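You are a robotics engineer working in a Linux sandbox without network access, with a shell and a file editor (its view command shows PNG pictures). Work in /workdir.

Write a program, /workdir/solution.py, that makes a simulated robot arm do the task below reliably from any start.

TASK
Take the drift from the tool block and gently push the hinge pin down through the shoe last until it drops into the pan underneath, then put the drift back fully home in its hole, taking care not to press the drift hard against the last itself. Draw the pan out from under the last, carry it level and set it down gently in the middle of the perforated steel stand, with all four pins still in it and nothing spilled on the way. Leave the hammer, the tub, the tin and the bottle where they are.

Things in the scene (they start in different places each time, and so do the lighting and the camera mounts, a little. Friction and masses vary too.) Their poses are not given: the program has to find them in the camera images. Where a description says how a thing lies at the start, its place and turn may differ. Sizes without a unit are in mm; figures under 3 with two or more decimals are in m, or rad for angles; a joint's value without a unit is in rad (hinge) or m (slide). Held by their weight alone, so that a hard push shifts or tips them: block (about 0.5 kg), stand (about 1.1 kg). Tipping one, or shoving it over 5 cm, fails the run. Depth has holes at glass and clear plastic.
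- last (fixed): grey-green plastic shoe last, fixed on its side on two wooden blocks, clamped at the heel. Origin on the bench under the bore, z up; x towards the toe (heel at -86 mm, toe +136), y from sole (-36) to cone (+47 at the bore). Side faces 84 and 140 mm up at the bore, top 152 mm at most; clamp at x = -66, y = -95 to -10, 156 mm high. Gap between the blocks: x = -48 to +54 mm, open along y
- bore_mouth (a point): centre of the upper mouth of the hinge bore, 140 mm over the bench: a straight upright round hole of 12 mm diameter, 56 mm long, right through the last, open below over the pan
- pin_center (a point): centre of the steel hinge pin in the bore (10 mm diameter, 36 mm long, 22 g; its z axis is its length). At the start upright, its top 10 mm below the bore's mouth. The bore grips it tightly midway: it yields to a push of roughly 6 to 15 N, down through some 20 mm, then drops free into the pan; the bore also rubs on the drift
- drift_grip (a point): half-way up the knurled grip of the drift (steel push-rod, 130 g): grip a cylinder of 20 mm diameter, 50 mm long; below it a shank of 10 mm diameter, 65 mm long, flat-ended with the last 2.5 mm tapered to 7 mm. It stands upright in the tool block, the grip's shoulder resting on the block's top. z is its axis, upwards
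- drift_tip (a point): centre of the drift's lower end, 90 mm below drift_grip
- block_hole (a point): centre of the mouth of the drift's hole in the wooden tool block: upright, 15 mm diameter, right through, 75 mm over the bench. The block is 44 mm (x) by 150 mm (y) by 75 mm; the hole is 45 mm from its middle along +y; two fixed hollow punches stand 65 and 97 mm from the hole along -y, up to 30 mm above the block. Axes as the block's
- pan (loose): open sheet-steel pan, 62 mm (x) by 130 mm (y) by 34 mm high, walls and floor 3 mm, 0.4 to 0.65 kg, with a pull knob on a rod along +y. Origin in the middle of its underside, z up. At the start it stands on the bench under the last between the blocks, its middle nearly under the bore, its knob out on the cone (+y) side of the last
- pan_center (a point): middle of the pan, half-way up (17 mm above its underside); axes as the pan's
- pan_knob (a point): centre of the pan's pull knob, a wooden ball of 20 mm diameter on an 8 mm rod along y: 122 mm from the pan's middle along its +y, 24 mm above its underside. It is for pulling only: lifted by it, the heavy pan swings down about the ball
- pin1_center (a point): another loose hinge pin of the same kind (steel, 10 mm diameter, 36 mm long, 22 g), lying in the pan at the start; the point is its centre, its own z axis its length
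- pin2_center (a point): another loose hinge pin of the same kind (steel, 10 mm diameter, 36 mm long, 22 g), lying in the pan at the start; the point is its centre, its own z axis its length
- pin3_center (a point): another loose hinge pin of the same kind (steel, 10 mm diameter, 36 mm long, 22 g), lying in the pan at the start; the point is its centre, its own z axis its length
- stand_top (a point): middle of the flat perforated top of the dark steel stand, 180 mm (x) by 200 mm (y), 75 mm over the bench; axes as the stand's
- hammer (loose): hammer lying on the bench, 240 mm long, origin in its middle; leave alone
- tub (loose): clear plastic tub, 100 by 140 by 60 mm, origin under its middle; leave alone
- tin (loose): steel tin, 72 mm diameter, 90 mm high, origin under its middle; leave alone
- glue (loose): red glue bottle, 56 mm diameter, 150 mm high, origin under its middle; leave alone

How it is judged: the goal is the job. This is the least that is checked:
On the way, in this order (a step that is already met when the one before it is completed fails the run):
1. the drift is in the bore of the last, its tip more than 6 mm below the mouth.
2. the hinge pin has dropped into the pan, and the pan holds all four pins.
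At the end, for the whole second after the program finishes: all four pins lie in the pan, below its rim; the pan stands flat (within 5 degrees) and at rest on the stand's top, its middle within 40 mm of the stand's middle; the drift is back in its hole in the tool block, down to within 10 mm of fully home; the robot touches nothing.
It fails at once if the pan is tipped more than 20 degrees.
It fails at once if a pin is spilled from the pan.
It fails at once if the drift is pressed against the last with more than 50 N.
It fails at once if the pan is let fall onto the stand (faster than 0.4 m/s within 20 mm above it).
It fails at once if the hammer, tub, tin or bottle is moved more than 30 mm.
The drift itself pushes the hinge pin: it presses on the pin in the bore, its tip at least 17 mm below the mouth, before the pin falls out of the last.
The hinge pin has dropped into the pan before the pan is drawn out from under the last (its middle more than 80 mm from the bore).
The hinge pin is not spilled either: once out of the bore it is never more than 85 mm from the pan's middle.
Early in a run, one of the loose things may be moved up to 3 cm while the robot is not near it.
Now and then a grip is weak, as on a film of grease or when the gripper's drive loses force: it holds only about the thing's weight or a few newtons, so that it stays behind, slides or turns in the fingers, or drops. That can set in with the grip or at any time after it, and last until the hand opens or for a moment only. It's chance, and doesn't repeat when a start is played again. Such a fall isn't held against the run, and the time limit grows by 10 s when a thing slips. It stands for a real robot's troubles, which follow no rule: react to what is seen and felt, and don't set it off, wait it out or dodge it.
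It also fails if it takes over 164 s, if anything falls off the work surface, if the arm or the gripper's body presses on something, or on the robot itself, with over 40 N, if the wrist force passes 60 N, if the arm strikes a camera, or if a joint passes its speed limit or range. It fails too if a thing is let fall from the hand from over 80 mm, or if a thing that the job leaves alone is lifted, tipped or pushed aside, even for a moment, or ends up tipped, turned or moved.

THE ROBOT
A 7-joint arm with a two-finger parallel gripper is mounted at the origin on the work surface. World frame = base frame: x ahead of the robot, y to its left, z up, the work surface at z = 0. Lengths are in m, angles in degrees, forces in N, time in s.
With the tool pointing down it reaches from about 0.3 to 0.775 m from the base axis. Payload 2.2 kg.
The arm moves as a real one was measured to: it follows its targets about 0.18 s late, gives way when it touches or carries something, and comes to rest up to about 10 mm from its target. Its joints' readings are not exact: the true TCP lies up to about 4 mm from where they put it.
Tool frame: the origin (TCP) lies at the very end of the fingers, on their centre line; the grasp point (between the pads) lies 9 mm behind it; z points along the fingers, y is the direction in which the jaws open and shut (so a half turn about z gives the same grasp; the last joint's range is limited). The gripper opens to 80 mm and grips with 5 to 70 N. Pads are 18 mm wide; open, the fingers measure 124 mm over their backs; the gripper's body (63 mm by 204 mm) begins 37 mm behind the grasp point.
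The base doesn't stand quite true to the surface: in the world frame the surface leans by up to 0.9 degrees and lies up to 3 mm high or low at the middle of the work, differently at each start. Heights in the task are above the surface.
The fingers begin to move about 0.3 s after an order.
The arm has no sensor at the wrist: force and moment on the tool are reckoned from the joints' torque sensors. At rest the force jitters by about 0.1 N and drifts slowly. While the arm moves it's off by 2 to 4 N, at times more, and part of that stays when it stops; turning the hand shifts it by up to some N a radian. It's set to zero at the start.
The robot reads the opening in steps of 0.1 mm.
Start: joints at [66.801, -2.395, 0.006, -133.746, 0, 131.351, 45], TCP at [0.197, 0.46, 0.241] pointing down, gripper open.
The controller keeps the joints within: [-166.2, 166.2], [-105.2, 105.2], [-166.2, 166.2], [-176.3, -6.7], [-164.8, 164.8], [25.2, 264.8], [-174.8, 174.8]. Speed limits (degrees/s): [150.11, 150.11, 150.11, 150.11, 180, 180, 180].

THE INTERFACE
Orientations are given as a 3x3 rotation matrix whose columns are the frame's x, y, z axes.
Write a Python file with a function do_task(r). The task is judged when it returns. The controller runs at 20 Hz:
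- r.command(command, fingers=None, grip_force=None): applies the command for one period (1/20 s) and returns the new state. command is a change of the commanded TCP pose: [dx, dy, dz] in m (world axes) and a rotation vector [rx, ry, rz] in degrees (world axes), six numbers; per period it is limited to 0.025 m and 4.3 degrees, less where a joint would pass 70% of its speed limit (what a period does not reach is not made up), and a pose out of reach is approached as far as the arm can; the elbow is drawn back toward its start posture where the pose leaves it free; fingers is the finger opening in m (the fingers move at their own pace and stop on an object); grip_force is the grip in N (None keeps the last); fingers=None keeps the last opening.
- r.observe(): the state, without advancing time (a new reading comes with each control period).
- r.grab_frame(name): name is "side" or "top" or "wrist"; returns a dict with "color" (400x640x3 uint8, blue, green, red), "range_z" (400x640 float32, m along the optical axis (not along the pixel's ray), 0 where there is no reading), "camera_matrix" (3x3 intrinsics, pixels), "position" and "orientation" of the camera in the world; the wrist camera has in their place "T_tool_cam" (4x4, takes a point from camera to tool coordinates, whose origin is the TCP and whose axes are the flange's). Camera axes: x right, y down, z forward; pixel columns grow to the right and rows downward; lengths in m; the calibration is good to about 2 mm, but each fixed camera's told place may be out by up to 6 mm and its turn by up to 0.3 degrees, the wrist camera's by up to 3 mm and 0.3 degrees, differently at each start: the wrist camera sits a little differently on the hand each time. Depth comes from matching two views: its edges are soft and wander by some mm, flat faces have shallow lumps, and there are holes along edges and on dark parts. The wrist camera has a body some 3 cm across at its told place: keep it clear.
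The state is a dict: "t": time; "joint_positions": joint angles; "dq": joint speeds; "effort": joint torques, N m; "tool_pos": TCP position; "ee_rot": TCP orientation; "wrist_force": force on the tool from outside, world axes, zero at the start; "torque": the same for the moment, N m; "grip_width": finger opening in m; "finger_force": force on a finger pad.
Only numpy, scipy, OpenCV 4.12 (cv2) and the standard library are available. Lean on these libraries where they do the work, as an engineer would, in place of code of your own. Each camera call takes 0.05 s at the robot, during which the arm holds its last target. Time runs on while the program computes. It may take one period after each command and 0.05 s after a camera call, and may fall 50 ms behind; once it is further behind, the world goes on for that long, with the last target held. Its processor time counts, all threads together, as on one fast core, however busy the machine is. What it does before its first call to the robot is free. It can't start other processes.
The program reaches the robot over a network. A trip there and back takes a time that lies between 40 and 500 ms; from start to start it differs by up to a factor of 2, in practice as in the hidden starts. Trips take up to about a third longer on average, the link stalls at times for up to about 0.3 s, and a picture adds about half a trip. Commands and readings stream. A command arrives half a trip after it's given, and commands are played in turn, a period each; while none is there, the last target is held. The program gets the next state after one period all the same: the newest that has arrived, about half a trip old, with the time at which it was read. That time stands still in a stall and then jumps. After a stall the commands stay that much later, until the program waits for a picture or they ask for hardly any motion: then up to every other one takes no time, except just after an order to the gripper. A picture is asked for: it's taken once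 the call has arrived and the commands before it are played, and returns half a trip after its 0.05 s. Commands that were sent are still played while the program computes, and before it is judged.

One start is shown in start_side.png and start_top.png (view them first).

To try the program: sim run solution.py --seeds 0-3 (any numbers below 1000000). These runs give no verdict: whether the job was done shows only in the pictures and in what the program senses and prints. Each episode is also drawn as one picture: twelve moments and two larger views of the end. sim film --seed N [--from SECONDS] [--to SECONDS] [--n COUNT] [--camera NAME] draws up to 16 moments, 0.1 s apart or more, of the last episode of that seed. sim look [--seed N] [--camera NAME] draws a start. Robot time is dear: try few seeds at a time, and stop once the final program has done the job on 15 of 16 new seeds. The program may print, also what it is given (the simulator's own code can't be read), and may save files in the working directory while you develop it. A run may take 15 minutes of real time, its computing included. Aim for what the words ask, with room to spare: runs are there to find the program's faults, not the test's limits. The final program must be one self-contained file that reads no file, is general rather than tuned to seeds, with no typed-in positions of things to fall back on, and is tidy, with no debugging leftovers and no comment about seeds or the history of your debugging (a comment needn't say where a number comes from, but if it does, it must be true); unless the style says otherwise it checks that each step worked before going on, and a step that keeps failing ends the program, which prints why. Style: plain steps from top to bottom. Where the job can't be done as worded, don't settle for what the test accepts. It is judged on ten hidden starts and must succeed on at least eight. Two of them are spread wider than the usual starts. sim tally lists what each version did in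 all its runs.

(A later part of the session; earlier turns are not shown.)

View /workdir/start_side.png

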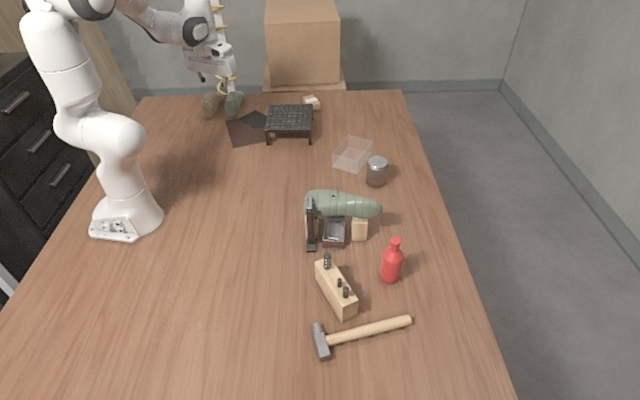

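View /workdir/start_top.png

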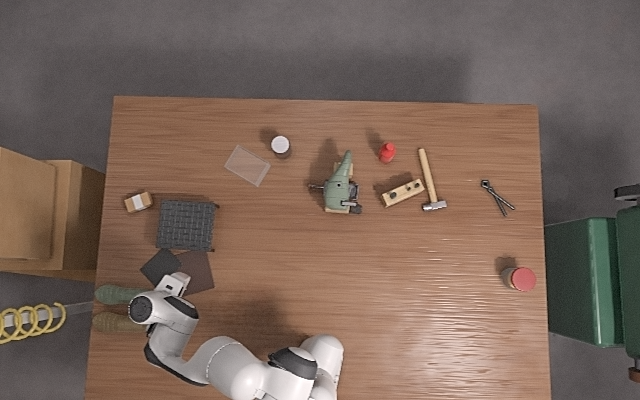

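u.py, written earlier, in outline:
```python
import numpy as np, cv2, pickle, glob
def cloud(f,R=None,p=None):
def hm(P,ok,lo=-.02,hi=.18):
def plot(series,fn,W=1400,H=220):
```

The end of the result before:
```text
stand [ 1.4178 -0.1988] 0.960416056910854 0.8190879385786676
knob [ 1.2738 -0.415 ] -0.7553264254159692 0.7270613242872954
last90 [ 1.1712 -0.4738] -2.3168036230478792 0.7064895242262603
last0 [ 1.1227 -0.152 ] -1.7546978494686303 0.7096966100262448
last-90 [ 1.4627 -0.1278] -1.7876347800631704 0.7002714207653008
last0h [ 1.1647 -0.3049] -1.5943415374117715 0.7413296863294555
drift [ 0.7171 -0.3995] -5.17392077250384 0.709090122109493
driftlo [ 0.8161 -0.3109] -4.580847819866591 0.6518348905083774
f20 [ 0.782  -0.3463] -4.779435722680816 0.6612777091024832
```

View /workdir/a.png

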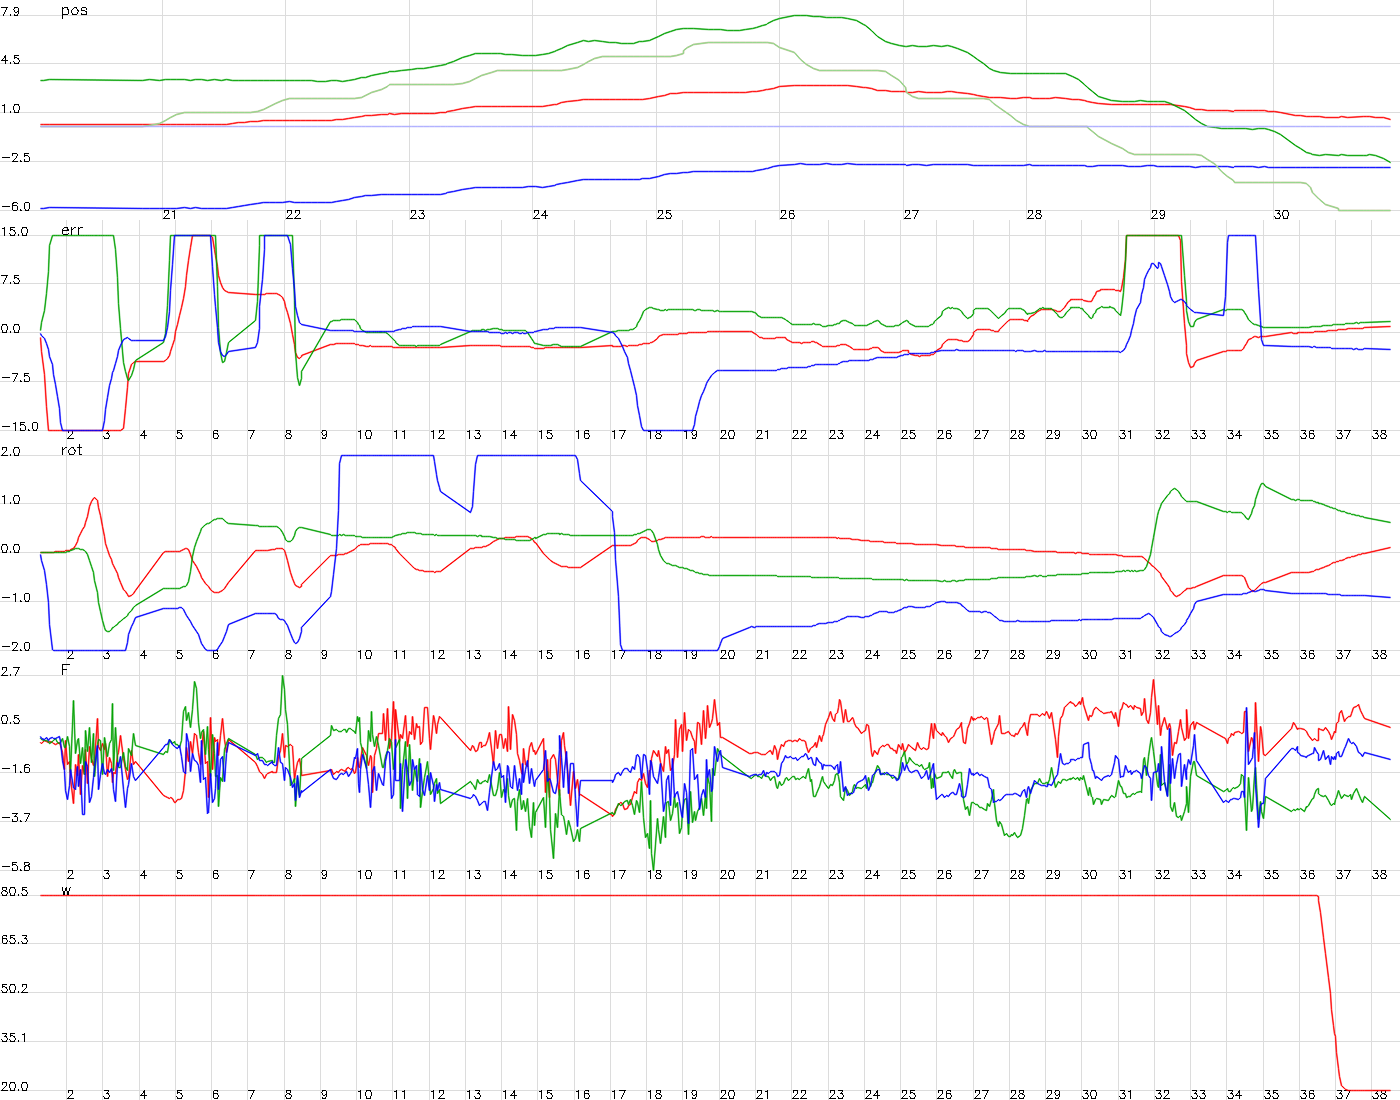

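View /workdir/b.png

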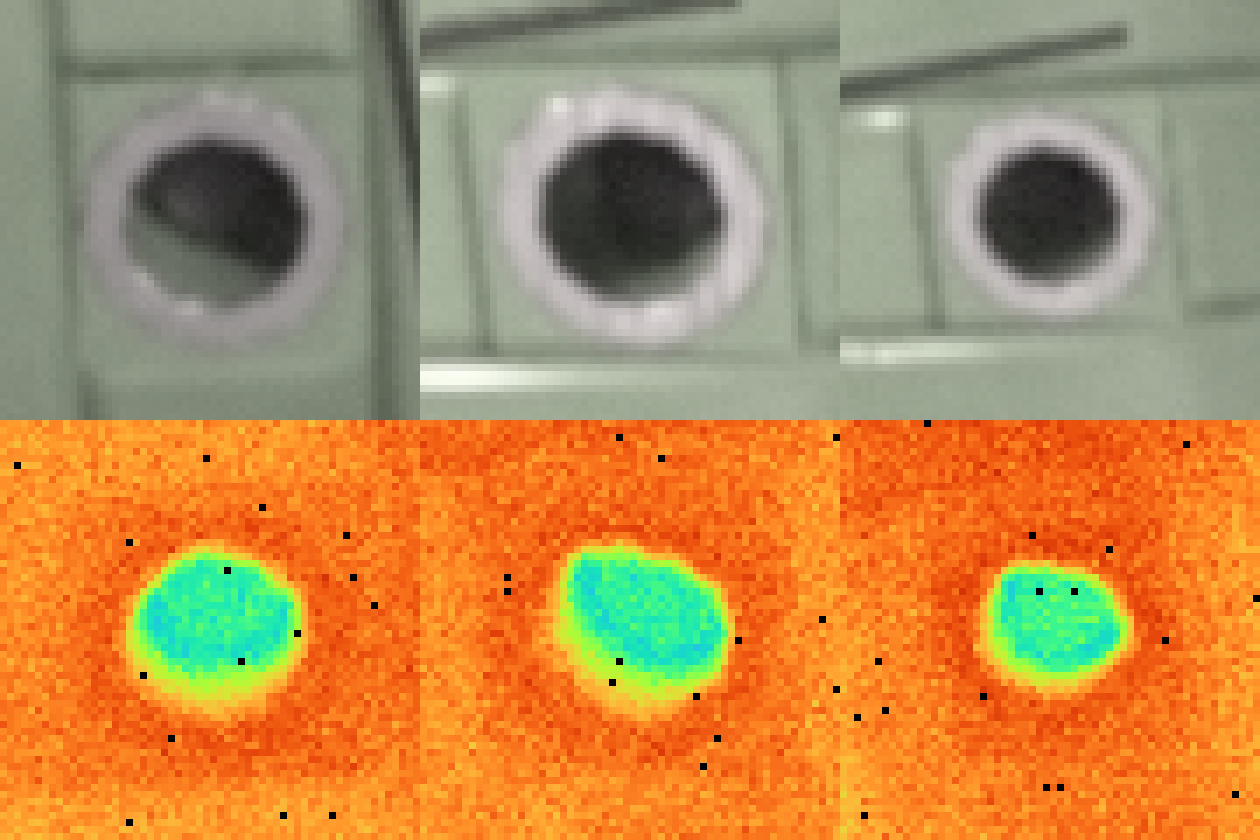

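```bash
cd /workdir; mkdir -p d/top; cat > e3.py <<'E'
import pickle, time
def do_task(r):
    n=time.time_ns()
    pickle.dump(r.grab_frame('top'),open('/workdir/d/top/%d.pkl'%n,'wb')); print(n)
E
sim run e3.py --seeds 10-39 | grep -E "^seed.*ran|^ +[0-9]{10}" | paste - - | awk '{print $2,$NF}' | tr -d : > d/top.txt; head -3 d/top.txt
python3 -c "
from u import *
o=[]
for l in open('d/top.txt'):
    sd,n=l.split(); f=pickle.load(open('d/top/%s.pkl'%n,'rb'))
    K=f['camera_matrix'];X,Y=np.meshgrid(np.arange(.95,.2,-.003),np.arange(.65,-.65,-.003),indexing='ij')
    q=(np.dstack([X,Y,X*0+.07])-f['position'])@f['orientation']
    im=cv2.remap(f['color'],(q[...,0]/q[...,2]*K[0,0]+K[0,2]).astype('f4'),(q[...,1]/q[...,2]*K[0,0]+K[1,2]).astype('f4'),1)
    cv2.putText(im,sd,(5,20),0,.6,(255,255,255));o.append(im)
o+=[o[0]*0]*2
cv2.imwrite('a.png',np.vstack([np.hstack(o[i:i+4]) for i in range(0,32,4)]))
"
```

View /workdir/a.png

```text
10 1799217955852112408
11 1799217956045591334
12 1799217956054330247
```

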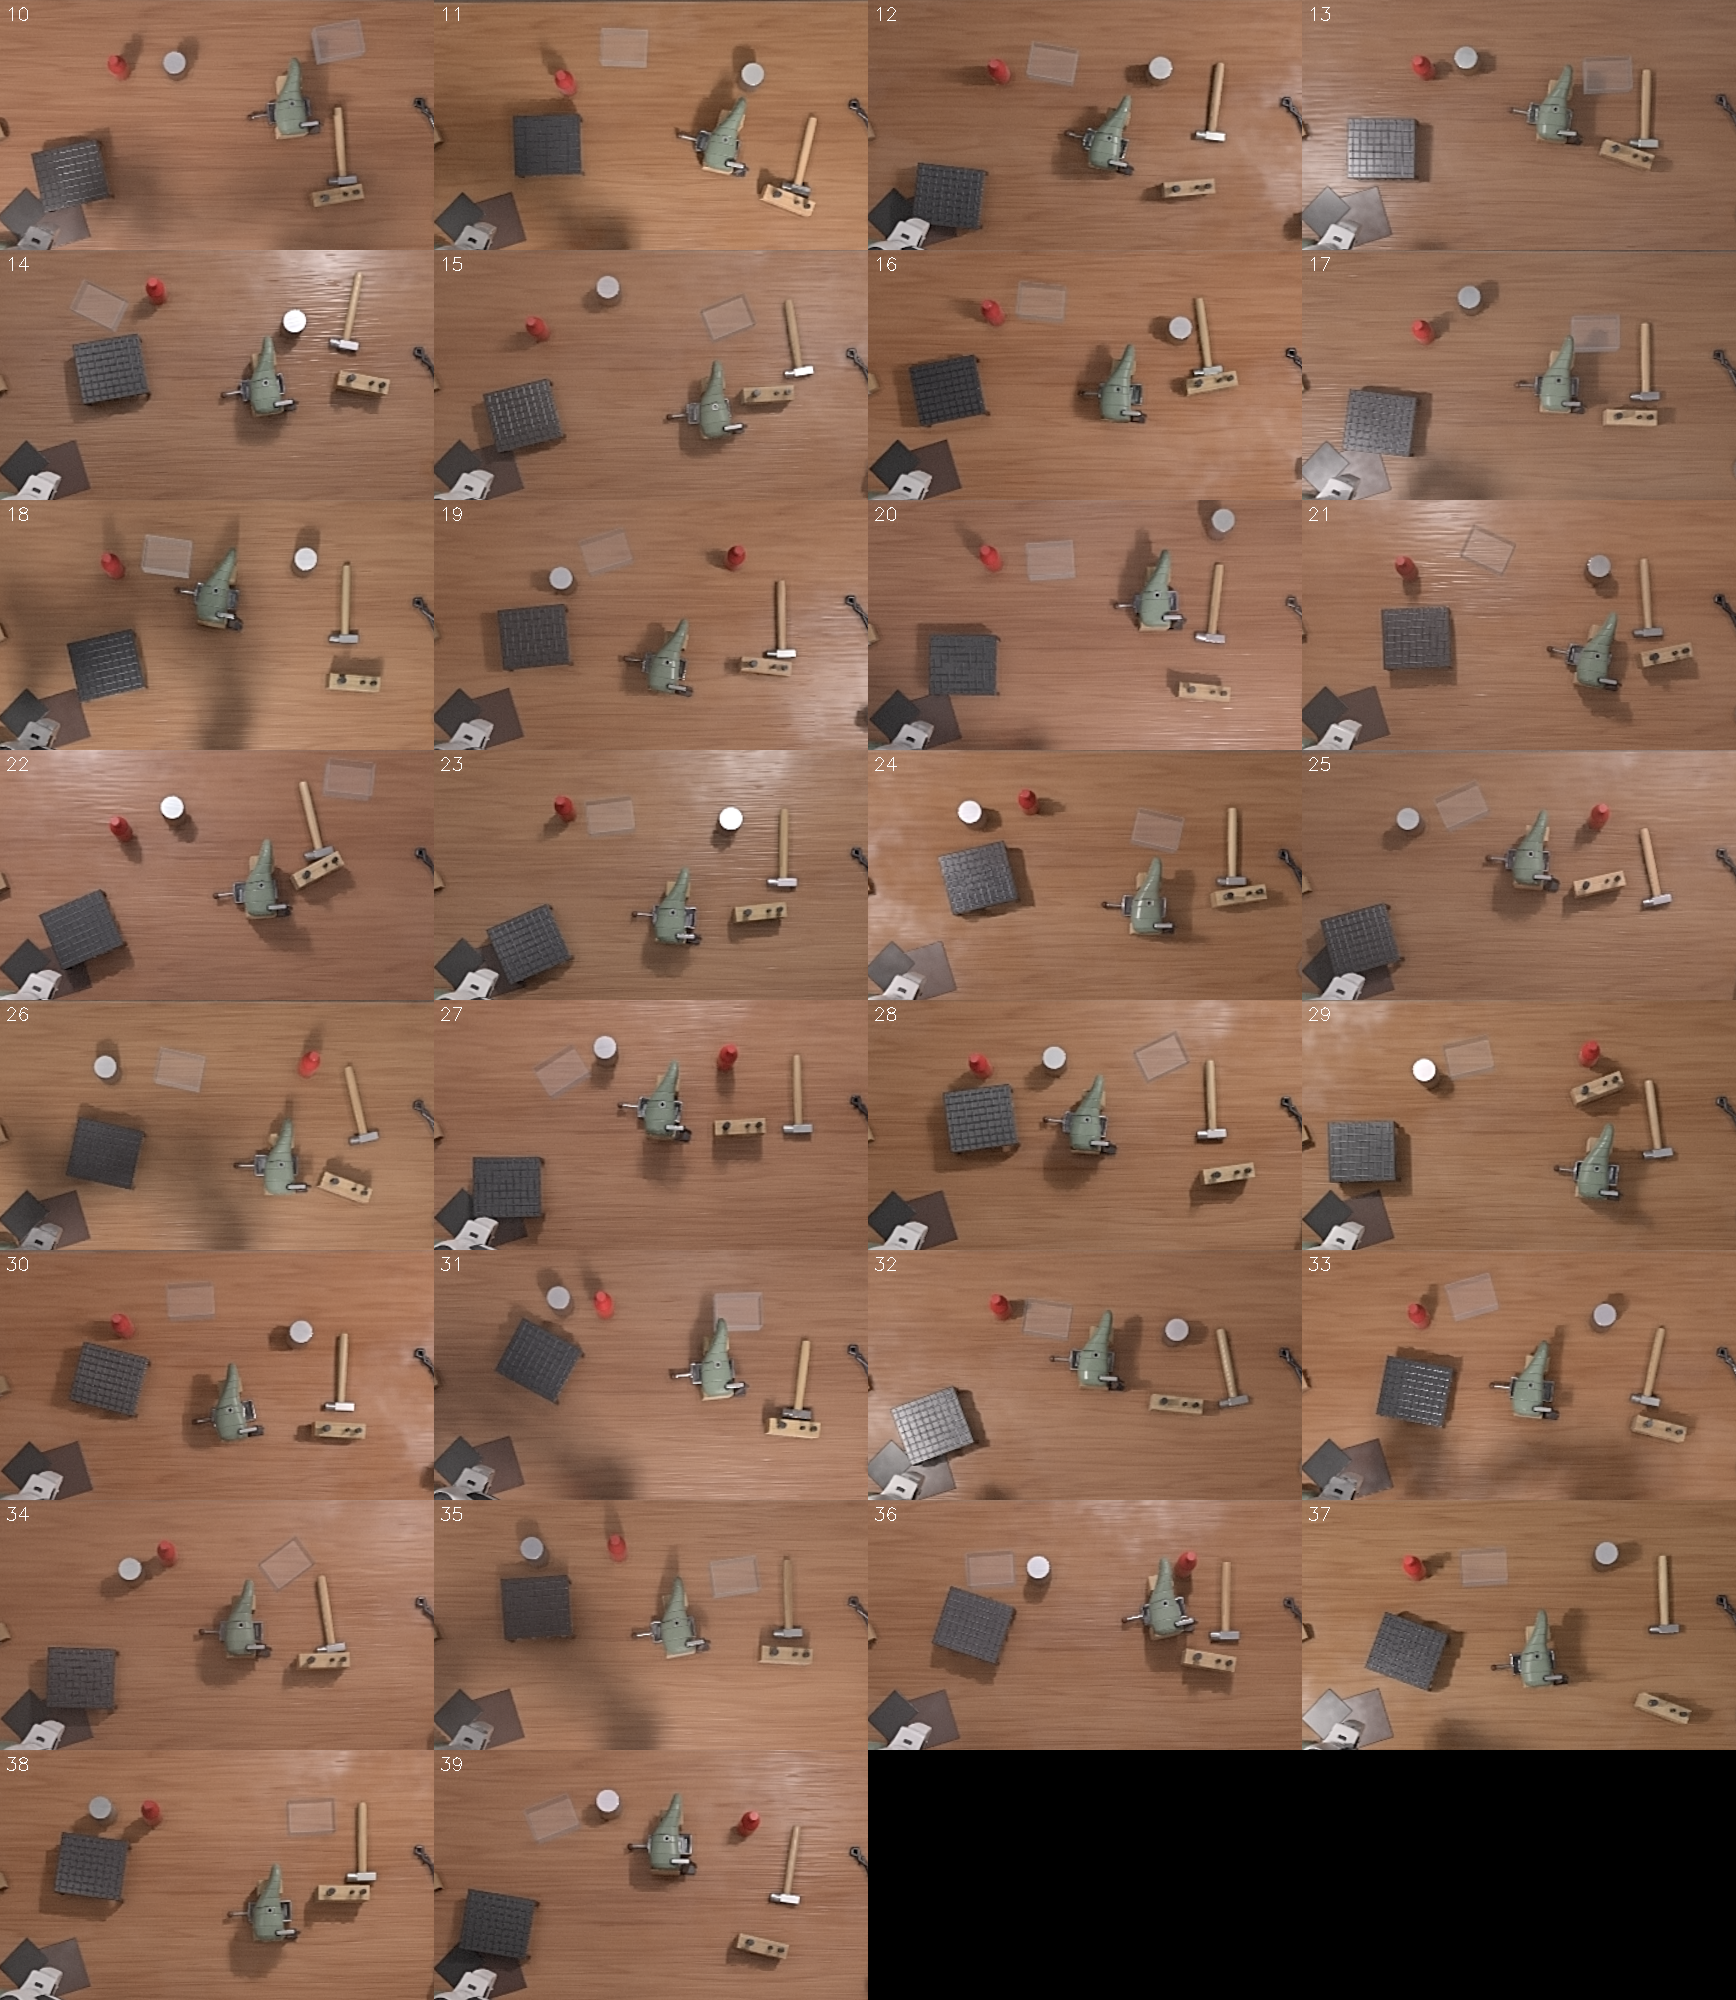

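```bash
cd /workdir; cat > p_head.py <<'E'
"""Push the hinge pin out of the shoe last with the drift, then put the pan on the stand.

Lengths are in m, angles in rad and forces in N. A pose is a 4x4 matrix.
"""
import cv2
import numpy as np
from scipy import ndimage, optimize
from scipy.spatial.transform import Rotation

PERIOD = 0.05
UP = np.array([0.0, 0.0, 1.0])

# Sizes of the things.
BORE_HEIGHT, BORE_RADIUS = 0.140, 0.006
BLOCK_HEIGHT, BLOCK_SIZE, HOLE_RADIUS, HOLE_OFFSET = 0.075, (0.044, 0.150), 0.0075, 0.045
GRIP_RADIUS, GRIP_LENGTH, SHANK_RADIUS, SHANK_LENGTH = 0.010, 0.050, 0.005, 0.065
DRIFT_LENGTH = GRIP_LENGTH + SHANK_LENGTH
PAN_SIZE, PAN_HEIGHT, KNOB = (0.062, 0.130), 0.034, np.array([0.0, 0.122, 0.024])
STAND_SIZE, STAND_HEIGHT = (0.180, 0.200), 0.075
TUB_HEIGHT = 0.060
PAD_DEPTH = 0.009  # from the fingertips back to the grasp point


class StepFailed(Exception):
    """A step could not be done; the message says why."""


# ---------------------------------------------------------------- geometry

def pose(position=(0, 0, 0), rotation=np.eye(3)):
    matrix = np.eye(4)
    matrix[:3, :3], matrix[:3, 3] = rotation, position
    return matrix


def apply(frame, points):
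    return np.asarray(points) @ frame[:3, :3].T + frame[:3, 3]


def unapply(frame, points):
    return (np.asarray(points) - frame[:3, 3]) @ frame[:3, :3]


def turn(axis, angle):
    return Rotation.from_euler(axis, angle).as_matrix()


def unit(vector):
    return vector / np.linalg.norm(vector)


def wrap(angle, period=2 * np.pi):
    return (angle + period / 2) % period - period / 2


def swing(start, end):
    """The smallest rotation that takes the direction start to the direction end."""
    return Rotation.align_vectors([end], [start])[0].as_matrix()


def pointing_down(yaw, up=UP):
    """Hand orientation with the fingers down and the camera on the side towards yaw."""
    return swing(UP, up) @ turn("z", yaw) @ turn("x", np.pi)


def yaw_of(frame):
    return np.arctan2(frame[1, 0], frame[0, 0])


E
cat > p_see.py <<'E'
# ---------------------------------------------------------------- seeing

class View:
    """A picture as world points, with each point's height over the bench."""

    def __init__(self, frame, hand=None):
        self.hand = hand
        if hand is None:
            self.camera = pose(frame["position"], frame["orientation"])
        else:
            self.camera = hand @ frame["T_tool_cam"]
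        self.color, self.matrix = frame["color"], frame["camera_matrix"]
        depth = frame["range_z"]
        rows, cols = np.indices(depth.shape)
        rays = np.dstack([cols, rows, np.ones_like(rows)]) @ np.linalg.inv(self.matrix).T
        self.holes = depth == 0
        # Pixels on a step in depth float between the near and the far surface.
        kernel = np.ones((3, 3), np.uint8)
        step = cv2.dilate(depth, kernel) - cv2.erode(np.where(self.holes, 9, depth), kernel)
        self.points = apply(self.camera, (rays * depth[..., None])[~self.holes & (step < 0.04 * depth)])
        self.bench = self._fit_bench()
        self.up = self.bench[:3, 2]
        self.heights = (self.points - self.bench[:3, 3]) @ self.up

    def _fit_bench(self):
        """Frame on the bench's surface, under the world's origin."""
        sample = self.points[::23]
        sample = sample[np.abs(sample[:, 2]) < 0.03]
        if len(sample) < 200:
            return pose()
        design = np.c_[sample[:, :2], np.ones(len(sample))]
        plane = np.array([0, 0, np.median(sample[:, 2])])
        for band in (0.012, 0.008, 0.005, 0.004):
            near = np.abs(design @ plane - sample[:, 2]) < band
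            plane = np.linalg.lstsq(design[near], sample[near, 2], rcond=None)[0]
        return pose(plane[2] * UP, swing(UP, np.r_[-plane[:2], 1]))

    def at_height(self, xy, height):
        """The world point with the given x and y that lies this high over the bench."""
        return np.r_[xy[:2], self.bench[2, 3] + (height - self.up[:2] @ xy[:2]) / self.up[2]]

    def between(self, low, high, centre=None, radius=None):
        """Points in a band of heights, optionally only those near a place."""
        points = self.points[(self.heights > low) & (self.heights < high)]
        if centre is None:
            return points
        return points[np.linalg.norm(points[:, :2] - centre[:2], axis=1) < radius]

    def sample(self, image, points):
        """What the image shows at a 2-D array of world points."""
        pixels = unapply(self.camera, points) @ self.matrix.T
        return cv2.remap(image, (pixels[..., :2] / pixels[..., 2:]).astype(np.float32), None, cv2.INTER_LINEAR)


def box(x, y, size):
    """Signed distance to a rectangle about the origin."""
    return np.maximum(np.abs(x) - size[0] / 2, np.abs(y) - size[1] / 2)


def stand_outline(x, y):
    return box(x, y, STAND_SIZE)


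def block_outline(x, y):
    return box(x, y, BLOCK_SIZE)


def disc_outline(x, y):
    return np.hypot(x, y) - GRIP_RADIUS


def pan_outline(x, y):
    rim = np.abs(box(x, y, PAN_SIZE) + 0.0015) - 0.0025
    rod = box(x, y - 0.09, (0.008, 0.05))
    return np.minimum(np.minimum(rim, rod), np.hypot(x, y - KNOB[1]) - 0.010)


def match_outline(points, outline, reach, cell, yaws):
    """Place an outline so that the points fill it and leave a margin round it empty.

    Returns its xy, its yaw and a score, which is 1 for a perfect match.
    """
    if len(points) < 20:
        return np.zeros(2), 0.0, 0.0
    half = int(reach / cell) + 4
    corner = points[:, :2].min(axis=0) - 2 * half * cell
    cells = np.round((points[:, :2] - corner) / cell).astype(int)
    filled = np.zeros(cells.max(axis=0) + 2 * half, np.float32)
    filled[tuple(cells.T)] = 1
    filled = cv2.morphologyEx(filled, cv2.MORPH_CLOSE, np.ones((3, 3), np.uint8))[half:-half, half:-half]
    filled = np.pad(filled, half // 2)
    corner += (half - half // 2) * cell
    x, y = np.mgrid[-half:half + 1, -half:half + 1] * cell

    def best_at(yaw):
        distance = outline(x * np.cos(yaw) + y * np.sin(yaw), y * np.cos(yaw) - x * np.sin(yaw))
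        template = (np.clip(-distance / cell, -1, 1) * (distance < 4 * cell)).astype(np.float32)
        scores = cv2.filter2D(filled, -1, template, borderType=cv2.BORDER_CONSTANT)
        peak = np.unravel_index(scores.argmax(), scores.shape)
        return corner + cell * np.array(peak), yaw, scores[peak] / template.clip(0).sum()

    best = max(map(best_at, yaws), key=lambda match: match[2])
    if len(yaws) > 1:
        finer = best[1] + (yaws[1] - yaws[0]) * np.linspace(-0.6, 0.6, 7)
        best = max(map(best_at, finer), key=lambda match: match[2])
    return best


def all_yaws(span, step=6):
    return np.radians(np.arange(-span / 2, span / 2, step))


def survey(view):
    """Rough places of the last, the drift and the stand in the overhead picture."""
    def in_reach(points):
        distance = np.linalg.norm(points[:, :2], axis=1)
        return points[(points[:, 0] > 0.15) & (distance > 0.25) & (distance < 0.95)]

    last, _, score = match_outline(in_reach(view.between(0.11, 0.17)), lambda x, y: np.hypot(x, y) - 0.045,
                                   0.045, 0.005, [0.0])
    if score < 0.4:
        raise StepFailed("the last is not in the overhead picture")
    tops = in_reach(view.between(0.055, 0.095))
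    stand, _, score = match_outline(tops, stand_outline, 0.135, 0.008, all_yaws(180, 10))
    if score < 0.5:
        raise StepFailed("the stand is not in the overhead picture")
    tops = in_reach(view.between(0.05, 0.125))
    tops = tops[np.linalg.norm(tops[:, :2] - stand, axis=1) > 0.14]
    block, _, score = match_outline(tops, block_outline, 0.08, 0.005, all_yaws(180, 10))
    if score < 0.35:
        raise StepFailed("the tool block is not in the overhead picture")
    return last, block, stand


def find_ring(view, centre, radii, search):
    """Centre of the strongest concentric circles of the given radii in a level plane through centre."""
    cell = 0.0003
    half = int((search + max(radii)) / cell) + 6
    x, y = np.mgrid[-half:half + 1, -half:half + 1] * cell
    plane = pose(centre, view.bench[:3, :3])
    patch = view.sample(view.color, apply(plane, np.dstack([x, y, 0 * x])))
    lab = cv2.GaussianBlur(cv2.cvtColor(patch.astype(np.float32) / 255, cv2.COLOR_BGR2Lab), (0, 0), 1.2)
    dx, dy = np.gradient(lab * np.float32([1, 3, 3]), axis=(0, 1))
    # Edge directions as doubled angles, so that an edge counts whichever side is brighter.
    edges = ((dx + 1j * dy) ** 2).sum(axis=2)
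    edges /= np.abs(edges) + 0.7
    size = int(max(radii) / cell) + 4
    u, v = np.mgrid[-size:size + 1, -size:size + 1] * cell
    weight = sum(np.exp(-0.5 * ((np.hypot(u, v) - radius) / cell) ** 2) for radius in radii)
    template = weight / weight.sum() * np.exp(2j * np.arctan2(v, u))
    scores = sum(cv2.filter2D(part(edges).astype(np.float32), -1, part(template).astype(np.float32))
                 for part in (np.real, np.imag))
    scores[np.hypot(x, y) > search] = 0
    peak = np.unravel_index(scores.argmax(), scores.shape)
    return apply(plane, [x[peak], y[peak], 0]), scores[peak]


def find_mouth(view, guess, radii, search):
    """Centre of a hole's mouth near the guess, or None."""
    for _ in range(2):
        centre, score = find_ring(view, guess, radii, search)
        offsets = view.points[np.abs(view.points[:, 0] - centre[0]) < 0.012] - centre
        along = offsets @ view.up
        across = np.linalg.norm(offsets[:, :2], axis=1)
        around = along[(across > radii[0] + 0.0015) & (across < 0.012) & (np.abs(along) < 0.01)]
        if len(around) < 20:
            return None
        # Slide along the line of sight to the measured level of the surface round the hole.
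        sight = centre - view.camera[:3, 3]
        guess, search = centre + sight * np.median(around) / (sight @ view.up), 0.003
    view.score = score
    return guess if score > 0.3 else None


def find_drift_top(view, near, height, radius):
    """Centre of the upper end of the upright drift, expected about this high, or None."""
    points = view.between(height - 0.008, height + 0.008, near, radius)
    xy, _, score = match_outline(points, disc_outline, GRIP_RADIUS, 0.001, [0.0])
    if score < 0.5:
        return None
    level = np.median(points[np.linalg.norm(points[:, :2] - xy, axis=1) < 0.007, 2])
    centre, score = find_ring(view, np.r_[xy, level], [GRIP_RADIUS], 0.003)
    view.score = score
    return centre if score > 0.3 else np.r_[xy, level]


def find_pan(view, near, radius, floor=0.0):
    """Pose of the pan, standing on a surface this high over the bench, or None."""
    points = view.between(floor + 0.021, floor + 0.040, near, radius)
    xy, yaw, score = match_outline(points, pan_outline, 0.135, 0.002, all_yaws(360))
    view.score = score
    if score < 0.25:
        return None
    return pose(view.at_height(xy, floor), view.bench[:3, :3] @ turn("z", yaw))


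def find_stand(view, near):
    """Pose of the middle of the stand's top."""
    points = view.between(STAND_HEIGHT - 0.008, STAND_HEIGHT + 0.008, near, 0.19)
    xy, yaw, score = match_outline(points, stand_outline, 0.135, 0.003, all_yaws(180))
    if score < 0.6:
        raise StepFailed("the wrist camera does not find the stand")
    level = np.median(points[np.linalg.norm(points[:, :2] - xy, axis=1) < 0.08, 2])
    return pose(np.r_[xy, level], view.bench[:3, :3] @ turn("z", yaw))


E
cat p_head.py p_see.py > S.py; cat > t1.py <<'E'
from u import *
import S,time
o=[]
for l in open('d/top.txt'):
    sd,n=l.split(); f=pickle.load(open('d/top/%s.pkl'%n,'rb'))
    t=time.process_time();v=S.View(f);t1=time.process_time()
    try: res=S.survey(v)
    except Exception as e: print(sd,e); continue
    print(sd,res,round(t1-t,2),round(time.process_time()-t1,2))
    im=f['color'].copy()
    for xy,h in zip(res,(.14,.075,.075)):
        q=v.matrix@S.unapply(v.camera,np.r_[xy,h]);cv2.circle(im,(int(q[0]/q[2]),int(q[1]/q[2])),3,(0,255,255),-1)
    o.append(im[110:310,130:520])
o+=[o[0]*0]*5
cv2.imwrite('a.png',np.vstack([np.hstack(o[i:i+5]) for i in range(0,30,5)]))
d=pickle.load(open(sorted(glob.glob('d/e2*'))[-1],'rb'))
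last,block,stand=S.survey(S.View(d['top']))
for f in d['fr']:
    v=S.View(f,S.pose(f['s']['tool_pos'],f['s']['ee_rot']));n=f['name'];t=time.process_time()
    if n[:4] in('last','knob'):
        for rr in (.008,.0085,.009,.0095): print(n,rr,S.find_mouth(v,v.at_height(last,.14),[.006,rr],.045),v.score)
    if n[:4] in('drif','f20'): print(n,S.find_drift_top(v,block,.125,.09),v.score)
    if n in('knob','stand','last0h'):
        p=S.find_pan(v,last,.2);print(n,v.score,p is not None and (p[:3,3],S.yaw_of(p)))
    if n=='stand': print(S.find_stand(v,stand),stand)
    print('t',time.process_time()-t)
E
python3 t1.py
```

View /workdir/a.png

```text
10 (array([ 0.2972, -0.7168]), array([ 0.3635, -0.3646]), array([0.4223, 0.4384])) 0.87 1.44
11 (array([ 0.2937, -0.7157]), array([ 0.3505, -0.4159]), array([0.5181, 0.3121])) 1.06 1.19
12 (array([ 0.2969, -0.7129]), array([ 0.3905, -0.3202]), array([0.3645, 0.4108])) 0.52 1.21
13 (array([ 0.3061, -0.7141]), array([ 0.4887, -0.3317]), array([0.5069, 0.4123])) 0.07 1.24
14 (array([ 0.2976, -0.7122]), array([ 0.5537, -0.4371]), array([0.593 , 0.3155])) 0.06 1.26
15 (array([ 0.2956, -0.7124]), array([ 0.5224, -0.3596]), array([0.4524, 0.3884])) 0.06 1.24
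16 (array([ 0.2959, -0.724 ]), array([ 0.5542, -0.3774]), array([0.5301, 0.4158])) 0.35 1.26
17 (array([ 0.2897, -0.7124]), array([ 0.451 , -0.3374]), array([0.4294, 0.415 ])) 0.08 1.36
18 (array([ 0.3   , -0.7101]), array([ 0.4065, -0.4137]), array([0.4573, 0.3323])) 0.07 1.28
19 (array([ 0.3087, -0.7113]), array([ 0.4559, -0.3499]), array([0.5428, 0.3561])) 0.06 1.27
20 (array([ 0.2992, -0.7221]), array([ 0.3717, -0.3636]), array([0.4556, 0.3684])) 0.07 1.29
21 (array([ 0.307 , -0.7047]), array([ 0.483 , -0.4385]), array([0.5352, 0.3105])) 0.06 1.26
22 (array([ 0.2995, -0.7092]), array([ 0.5968, -0.3086]), array([0.4088, 0.4054])) 0.05 1.31
23 (array([ 0.2982, -0.7248]), array([ 0.4638, -0.3308]), array([0.3711, 0.3684])) 0.32 1.25
24 (array([ 0.2947, -0.7081]), array([ 0.52 , -0.472]), array([0.568, 0.321])) 0.05 1.18
25 (array([ 0.2959, -0.7187]), array([ 0.554 , -0.2437]), array([0.3802, 0.4823])) 0.5 1.19
26 (array([ 0.2931, -0.7151]), array([ 0.3911, -0.3877]), array([0.4901, 0.3393])) 0.04 1.19
27 (array([ 0.3065, -0.7248]), array([ 0.5688, -0.2684]), array([0.3883, 0.4374])) 0.04 1.19
28 (array([ 0.3007, -0.7088]), array([ 0.4319, -0.4318]), array([0.5997, 0.3162])) 0.05 1.18
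29 (array([ 0.2964, -0.7158]), array([ 0.6901, -0.2433]), array([0.4973, 0.4757])) 0.06 1.19
30 (array([ 0.2988, -0.7189]), array([ 0.415 , -0.3729]), array([0.5691, 0.3261])) 0.06 1.17
31 (array([ 0.3053, -0.7124]), array([ 0.419 , -0.4339]), array([0.6231, 0.3351])) 0.41 1.23
32 (array([ 0.2975, -0.6992]), array([ 0.4842, -0.2779]), array([0.4256, 0.4531])) 0.04 1.17
33 (array([ 0.3018, -0.7096]), array([ 0.4159, -0.4277]), array([0.5279, 0.3103])) 0.04 1.19
34 (array([ 0.2963, -0.718 ]), array([ 0.4686, -0.324 ]), array([0.4216, 0.4075])) 0.05 1.17
35 (array([ 0.3032, -0.7099]), array([ 0.4833, -0.4106]), array([0.6301, 0.3414])) 0.34 1.19
36 (array([ 0.2983, -0.7195]), array([ 0.4699, -0.3792]), array([0.5785, 0.3388])) 0.06 1.2
37 (array([ 0.3051, -0.7167]), array([ 0.3242, -0.4405]), array([0.4947, 0.3415])) 0.06 1.27
38 (array([ 0.3044, -0.7131]), array([ 0.5235, -0.383 ]), array([0.6062, 0.376 ])) 0.17 1.23
39 (array([ 0.3018, -0.7253]), array([ 0.3606, -0.3401]), array([0.4253, 0.4629])) 0.04 1.37
stand 0.0 False
[[ 0.9995 -0.0209 -0.0247  0.6208]
 [ 0.021   0.9998  0.0036  0.2469]
 [ 0.0246 -0.0041  0.9997  0.077 ]
 [ 0.      0.      0.      1.    ]] [0.5989 0.247 ]
t 0.8560301679999966
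Traceback (most recent call last):
  File "/workdir/t1.py", line 21, in <module>
    for rr in (.008,.0085,.009,.0095): print(n,rr,S.find_mouth(v,v.at_height(last,.14),[.006,rr],.045),v.score)
                                                                                                       ^^^^^^^
AttributeError: 'View' object has no attribute 'score'
```

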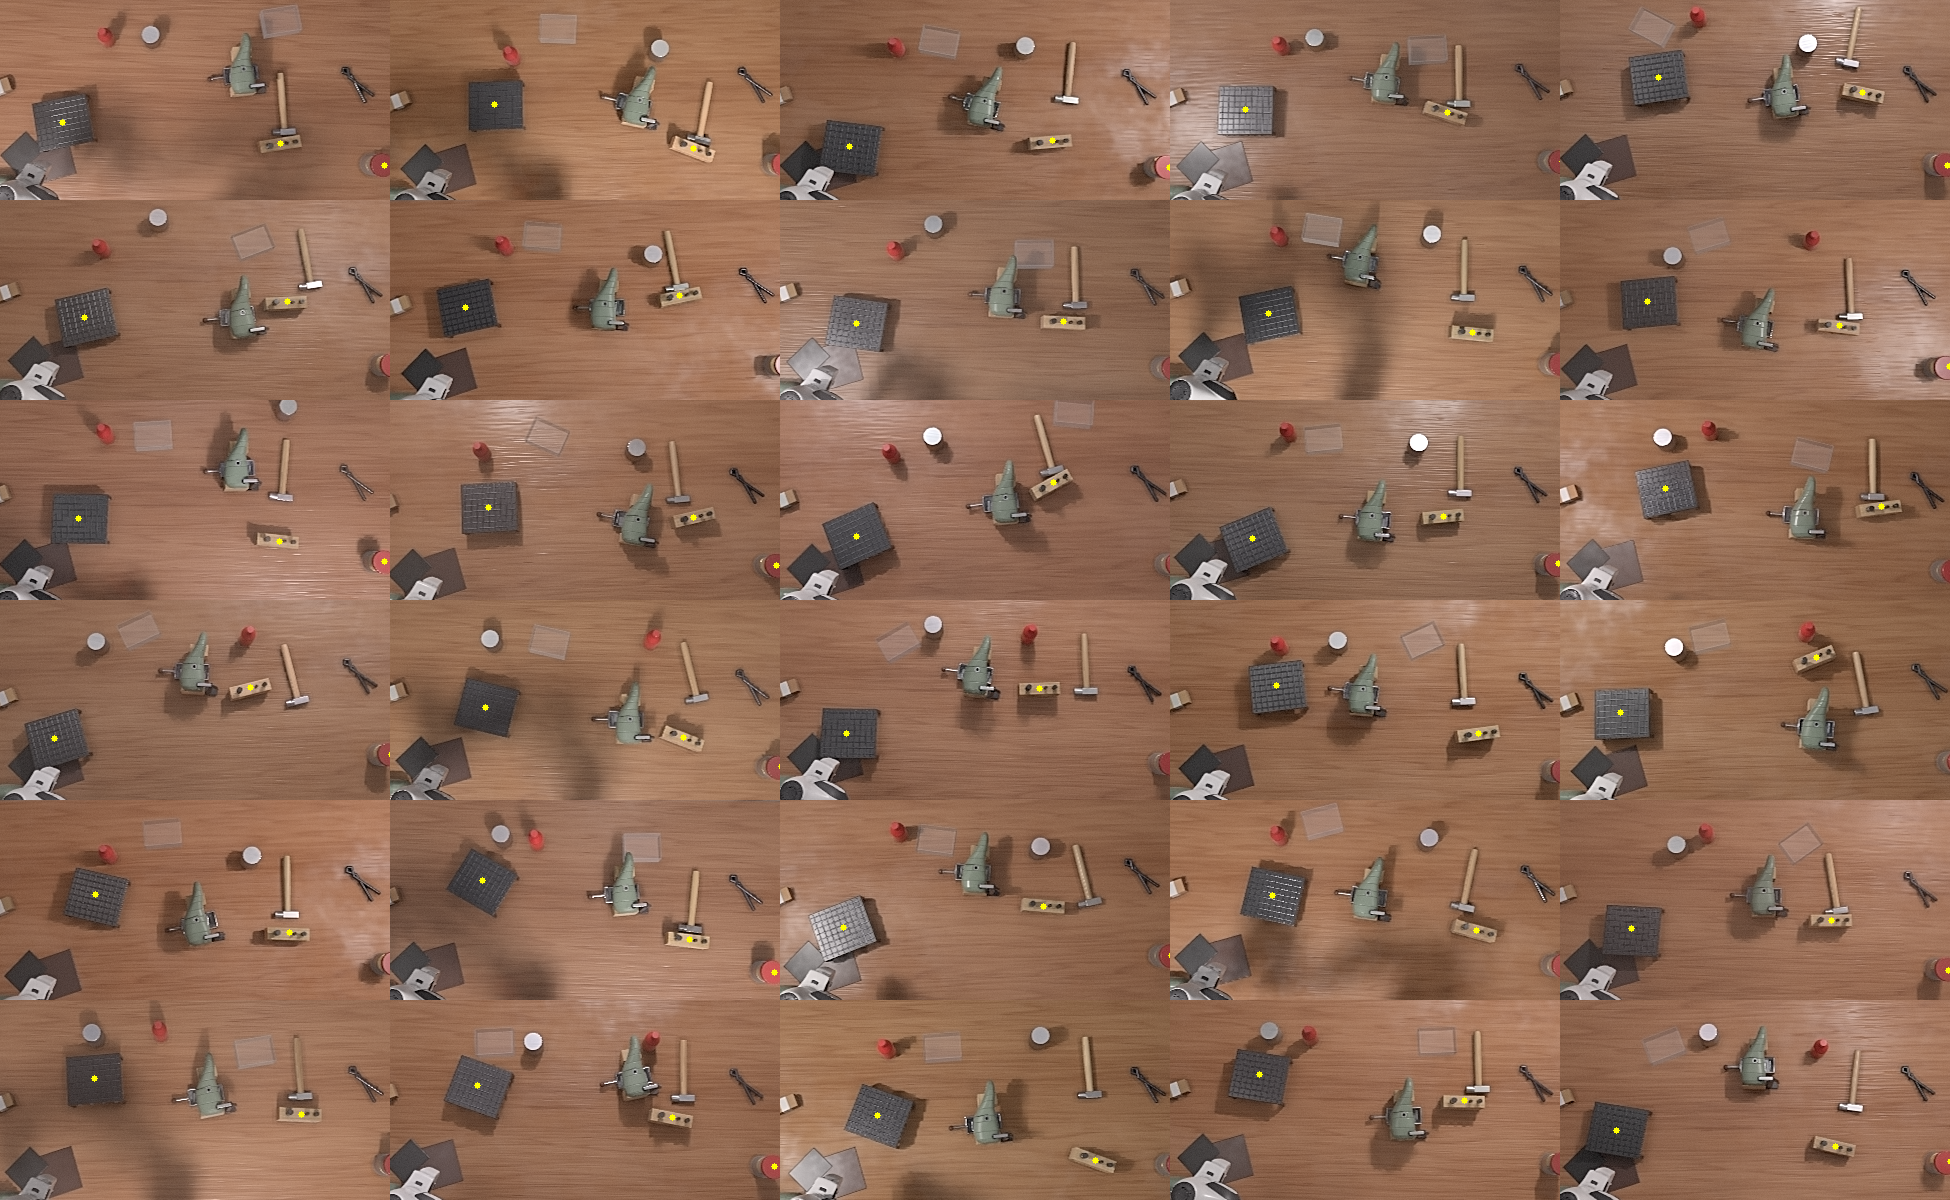

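```bash
cd /workdir; cat > t2.py <<'E'
from u import *
import S
d=pickle.load(open(sorted(glob.glob('d/e2*'))[-1],'rb'))
V={f['name']:S.View(f,S.pose(f['s']['tool_pos'],f['s']['ee_rot'])) for f in d['fr']}
for n in ['knob','last90','last0','last-90','last0h']:
    v=V[n]
    for rr in (.008,.0085,.009,.0095): b=S.find_mouth(v,v.at_height(np.array([.6,-.09]),.14),[.006,rr],.045);print(n,rr,b,v.score, (b-v.bench[:3,3])@v.up)
for n in ['drift','driftlo','f20']: print(n,S.find_drift_top(V[n],np.array([.41,-.42]),.125,.09),V[n].score)
for n in ['stand','knob','last0h']:
    p=S.find_pan(V[n],b,.2);print(n,V[n].score,p is not None and (p[:3,3],S.yaw_of(p)))
im=np.zeros((900,1500,3),'u1')
for n in ['knob','last90','last0','last-90','last0h']:
    v=V[n];m=v.heights<.165;P=v.points[m]-b;h=v.heights[m];o=np.argsort(h);P=P[o];h=h[o]
    c=cv2.applyColorMap((np.clip(h/.16,0,1)*255).astype('u1')[:,None],cv2.COLORMAP_TURBO)[:,0]
    i=(450-P[:,1]*3000).astype(int);j=(350+P[:,0]*3000).astype(int);k=(i>=0)&(i<900)&(j>=0)&(j<900)&(h>.008);im[i[k],j[k]]=c[k]
    k=(abs(P[:,0])<.04)&(abs(P[:,1])<.09)&(h>0);im[(800-h[k]*3000).astype(int),(1200+P[k,1]*3000).astype(int)]=255
for g in range(-100,160,20):
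    cv2.line(im,(350+g*3,0),(350+g*3,900),(70,70,70));cv2.putText(im,str(g),(350+g*3,12),0,.4,(255,255,255))
    cv2.line(im,(0,450-g*3),(900,450-g*3),(70,70,70));cv2.putText(im,str(g),(0,450-g*3),0,.4,(255,255,255))
    if g>=0: cv2.line(im,(900,800-g*3),(1500,800-g*3),(70,70,70));cv2.putText(im,str(g),(900,800-g*3),0,.4,(255,255,255))
    if g<100:cv2.line(im,(1200+g*3,0),(1200+g*3,900),(70,70,70));cv2.putText(im,str(g),(1200+g*3,12),0,.4,(255,255,255))
cv2.imwrite('a.png',im)
E
python3 t2.py
```

View /workdir/a.png

```text
knob 0.008 [ 0.5985 -0.0884  0.1408] 0.8080268 0.13976567421948075
knob 0.0085 [ 0.5985 -0.0884  0.1408] 0.8385049 0.13976567421948075
knob 0.009 [ 0.5985 -0.0882  0.1408] 0.8435292 0.13975179069930418
knob 0.0095 [ 0.5985 -0.0882  0.1408] 0.8309202 0.13975179069930418
last90 0.008 [ 0.5976 -0.0889  0.1393] 0.92574394 0.13980656588859766
last90 0.0085 [ 0.5976 -0.0889  0.1393] 0.94478685 0.13980656588859766
last90 0.009 [ 0.5976 -0.0889  0.1393] 0.94428426 0.13980656588859766
last90 0.0095 [ 0.5976 -0.0889  0.1393] 0.92801356 0.13980656588859766
last0 0.008 [ 0.5975 -0.0896  0.1392] 0.94044274 0.1397469731640261
last0 0.0085 [ 0.5978 -0.0896  0.1392] 0.95741045 0.13975428247655108
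last0 0.009 [ 0.5978 -0.0896  0.1392] 0.9573206 0.13975428247655108
last0 0.0095 [ 0.5978 -0.0896  0.1392] 0.9426007 0.13975428247655108
last-90 0.008 [ 0.5965 -0.0899  0.1394] 0.8869122 0.13976949636039318
last-90 0.0085 [ 0.5968 -0.0899  0.1395] 0.943552 0.13978299758034174
last-90 0.009 [ 0.5965 -0.0899  0.1394] 0.95662904 0.13976949636039318
last-90 0.0095 [ 0.5968 -0.0899  0.1395] 0.94594795 0.13978299758034174
last0h 0.008 [ 0.5978 -0.0906  0.1397] 0.941349 0.13975224740911193
last0h 0.0085 [ 0.5981 -0.0906  0.1397] 0.9574013 0.13974484050200833
last0h 0.009 [ 0.5981 -0.0906  0.1397] 0.95607555 0.13974484050200833
last0h 0.0095 [ 0.5981 -0.0906  0.1397] 0.9428177 0.13974484050200833
drift [ 0.4226 -0.3759  0.1207] 0.9075655
driftlo [ 0.423  -0.3748  0.1205] 0.9408923
f20 [ 0.4231 -0.3747  0.1206] 0.941082
stand 0.5323499 (array([ 0.5982, -0.0888,  0.0025]), np.float64(4.431315264347773e-05))
knob 0.5855254 (array([ 0.5967, -0.0892,  0.001 ]), np.float64(8.205059403857654e-05))
last0h 0.40683842 (array([ 0.597 , -0.0925, -0.0001]), np.float64(5.2919825077367864e-05))
```

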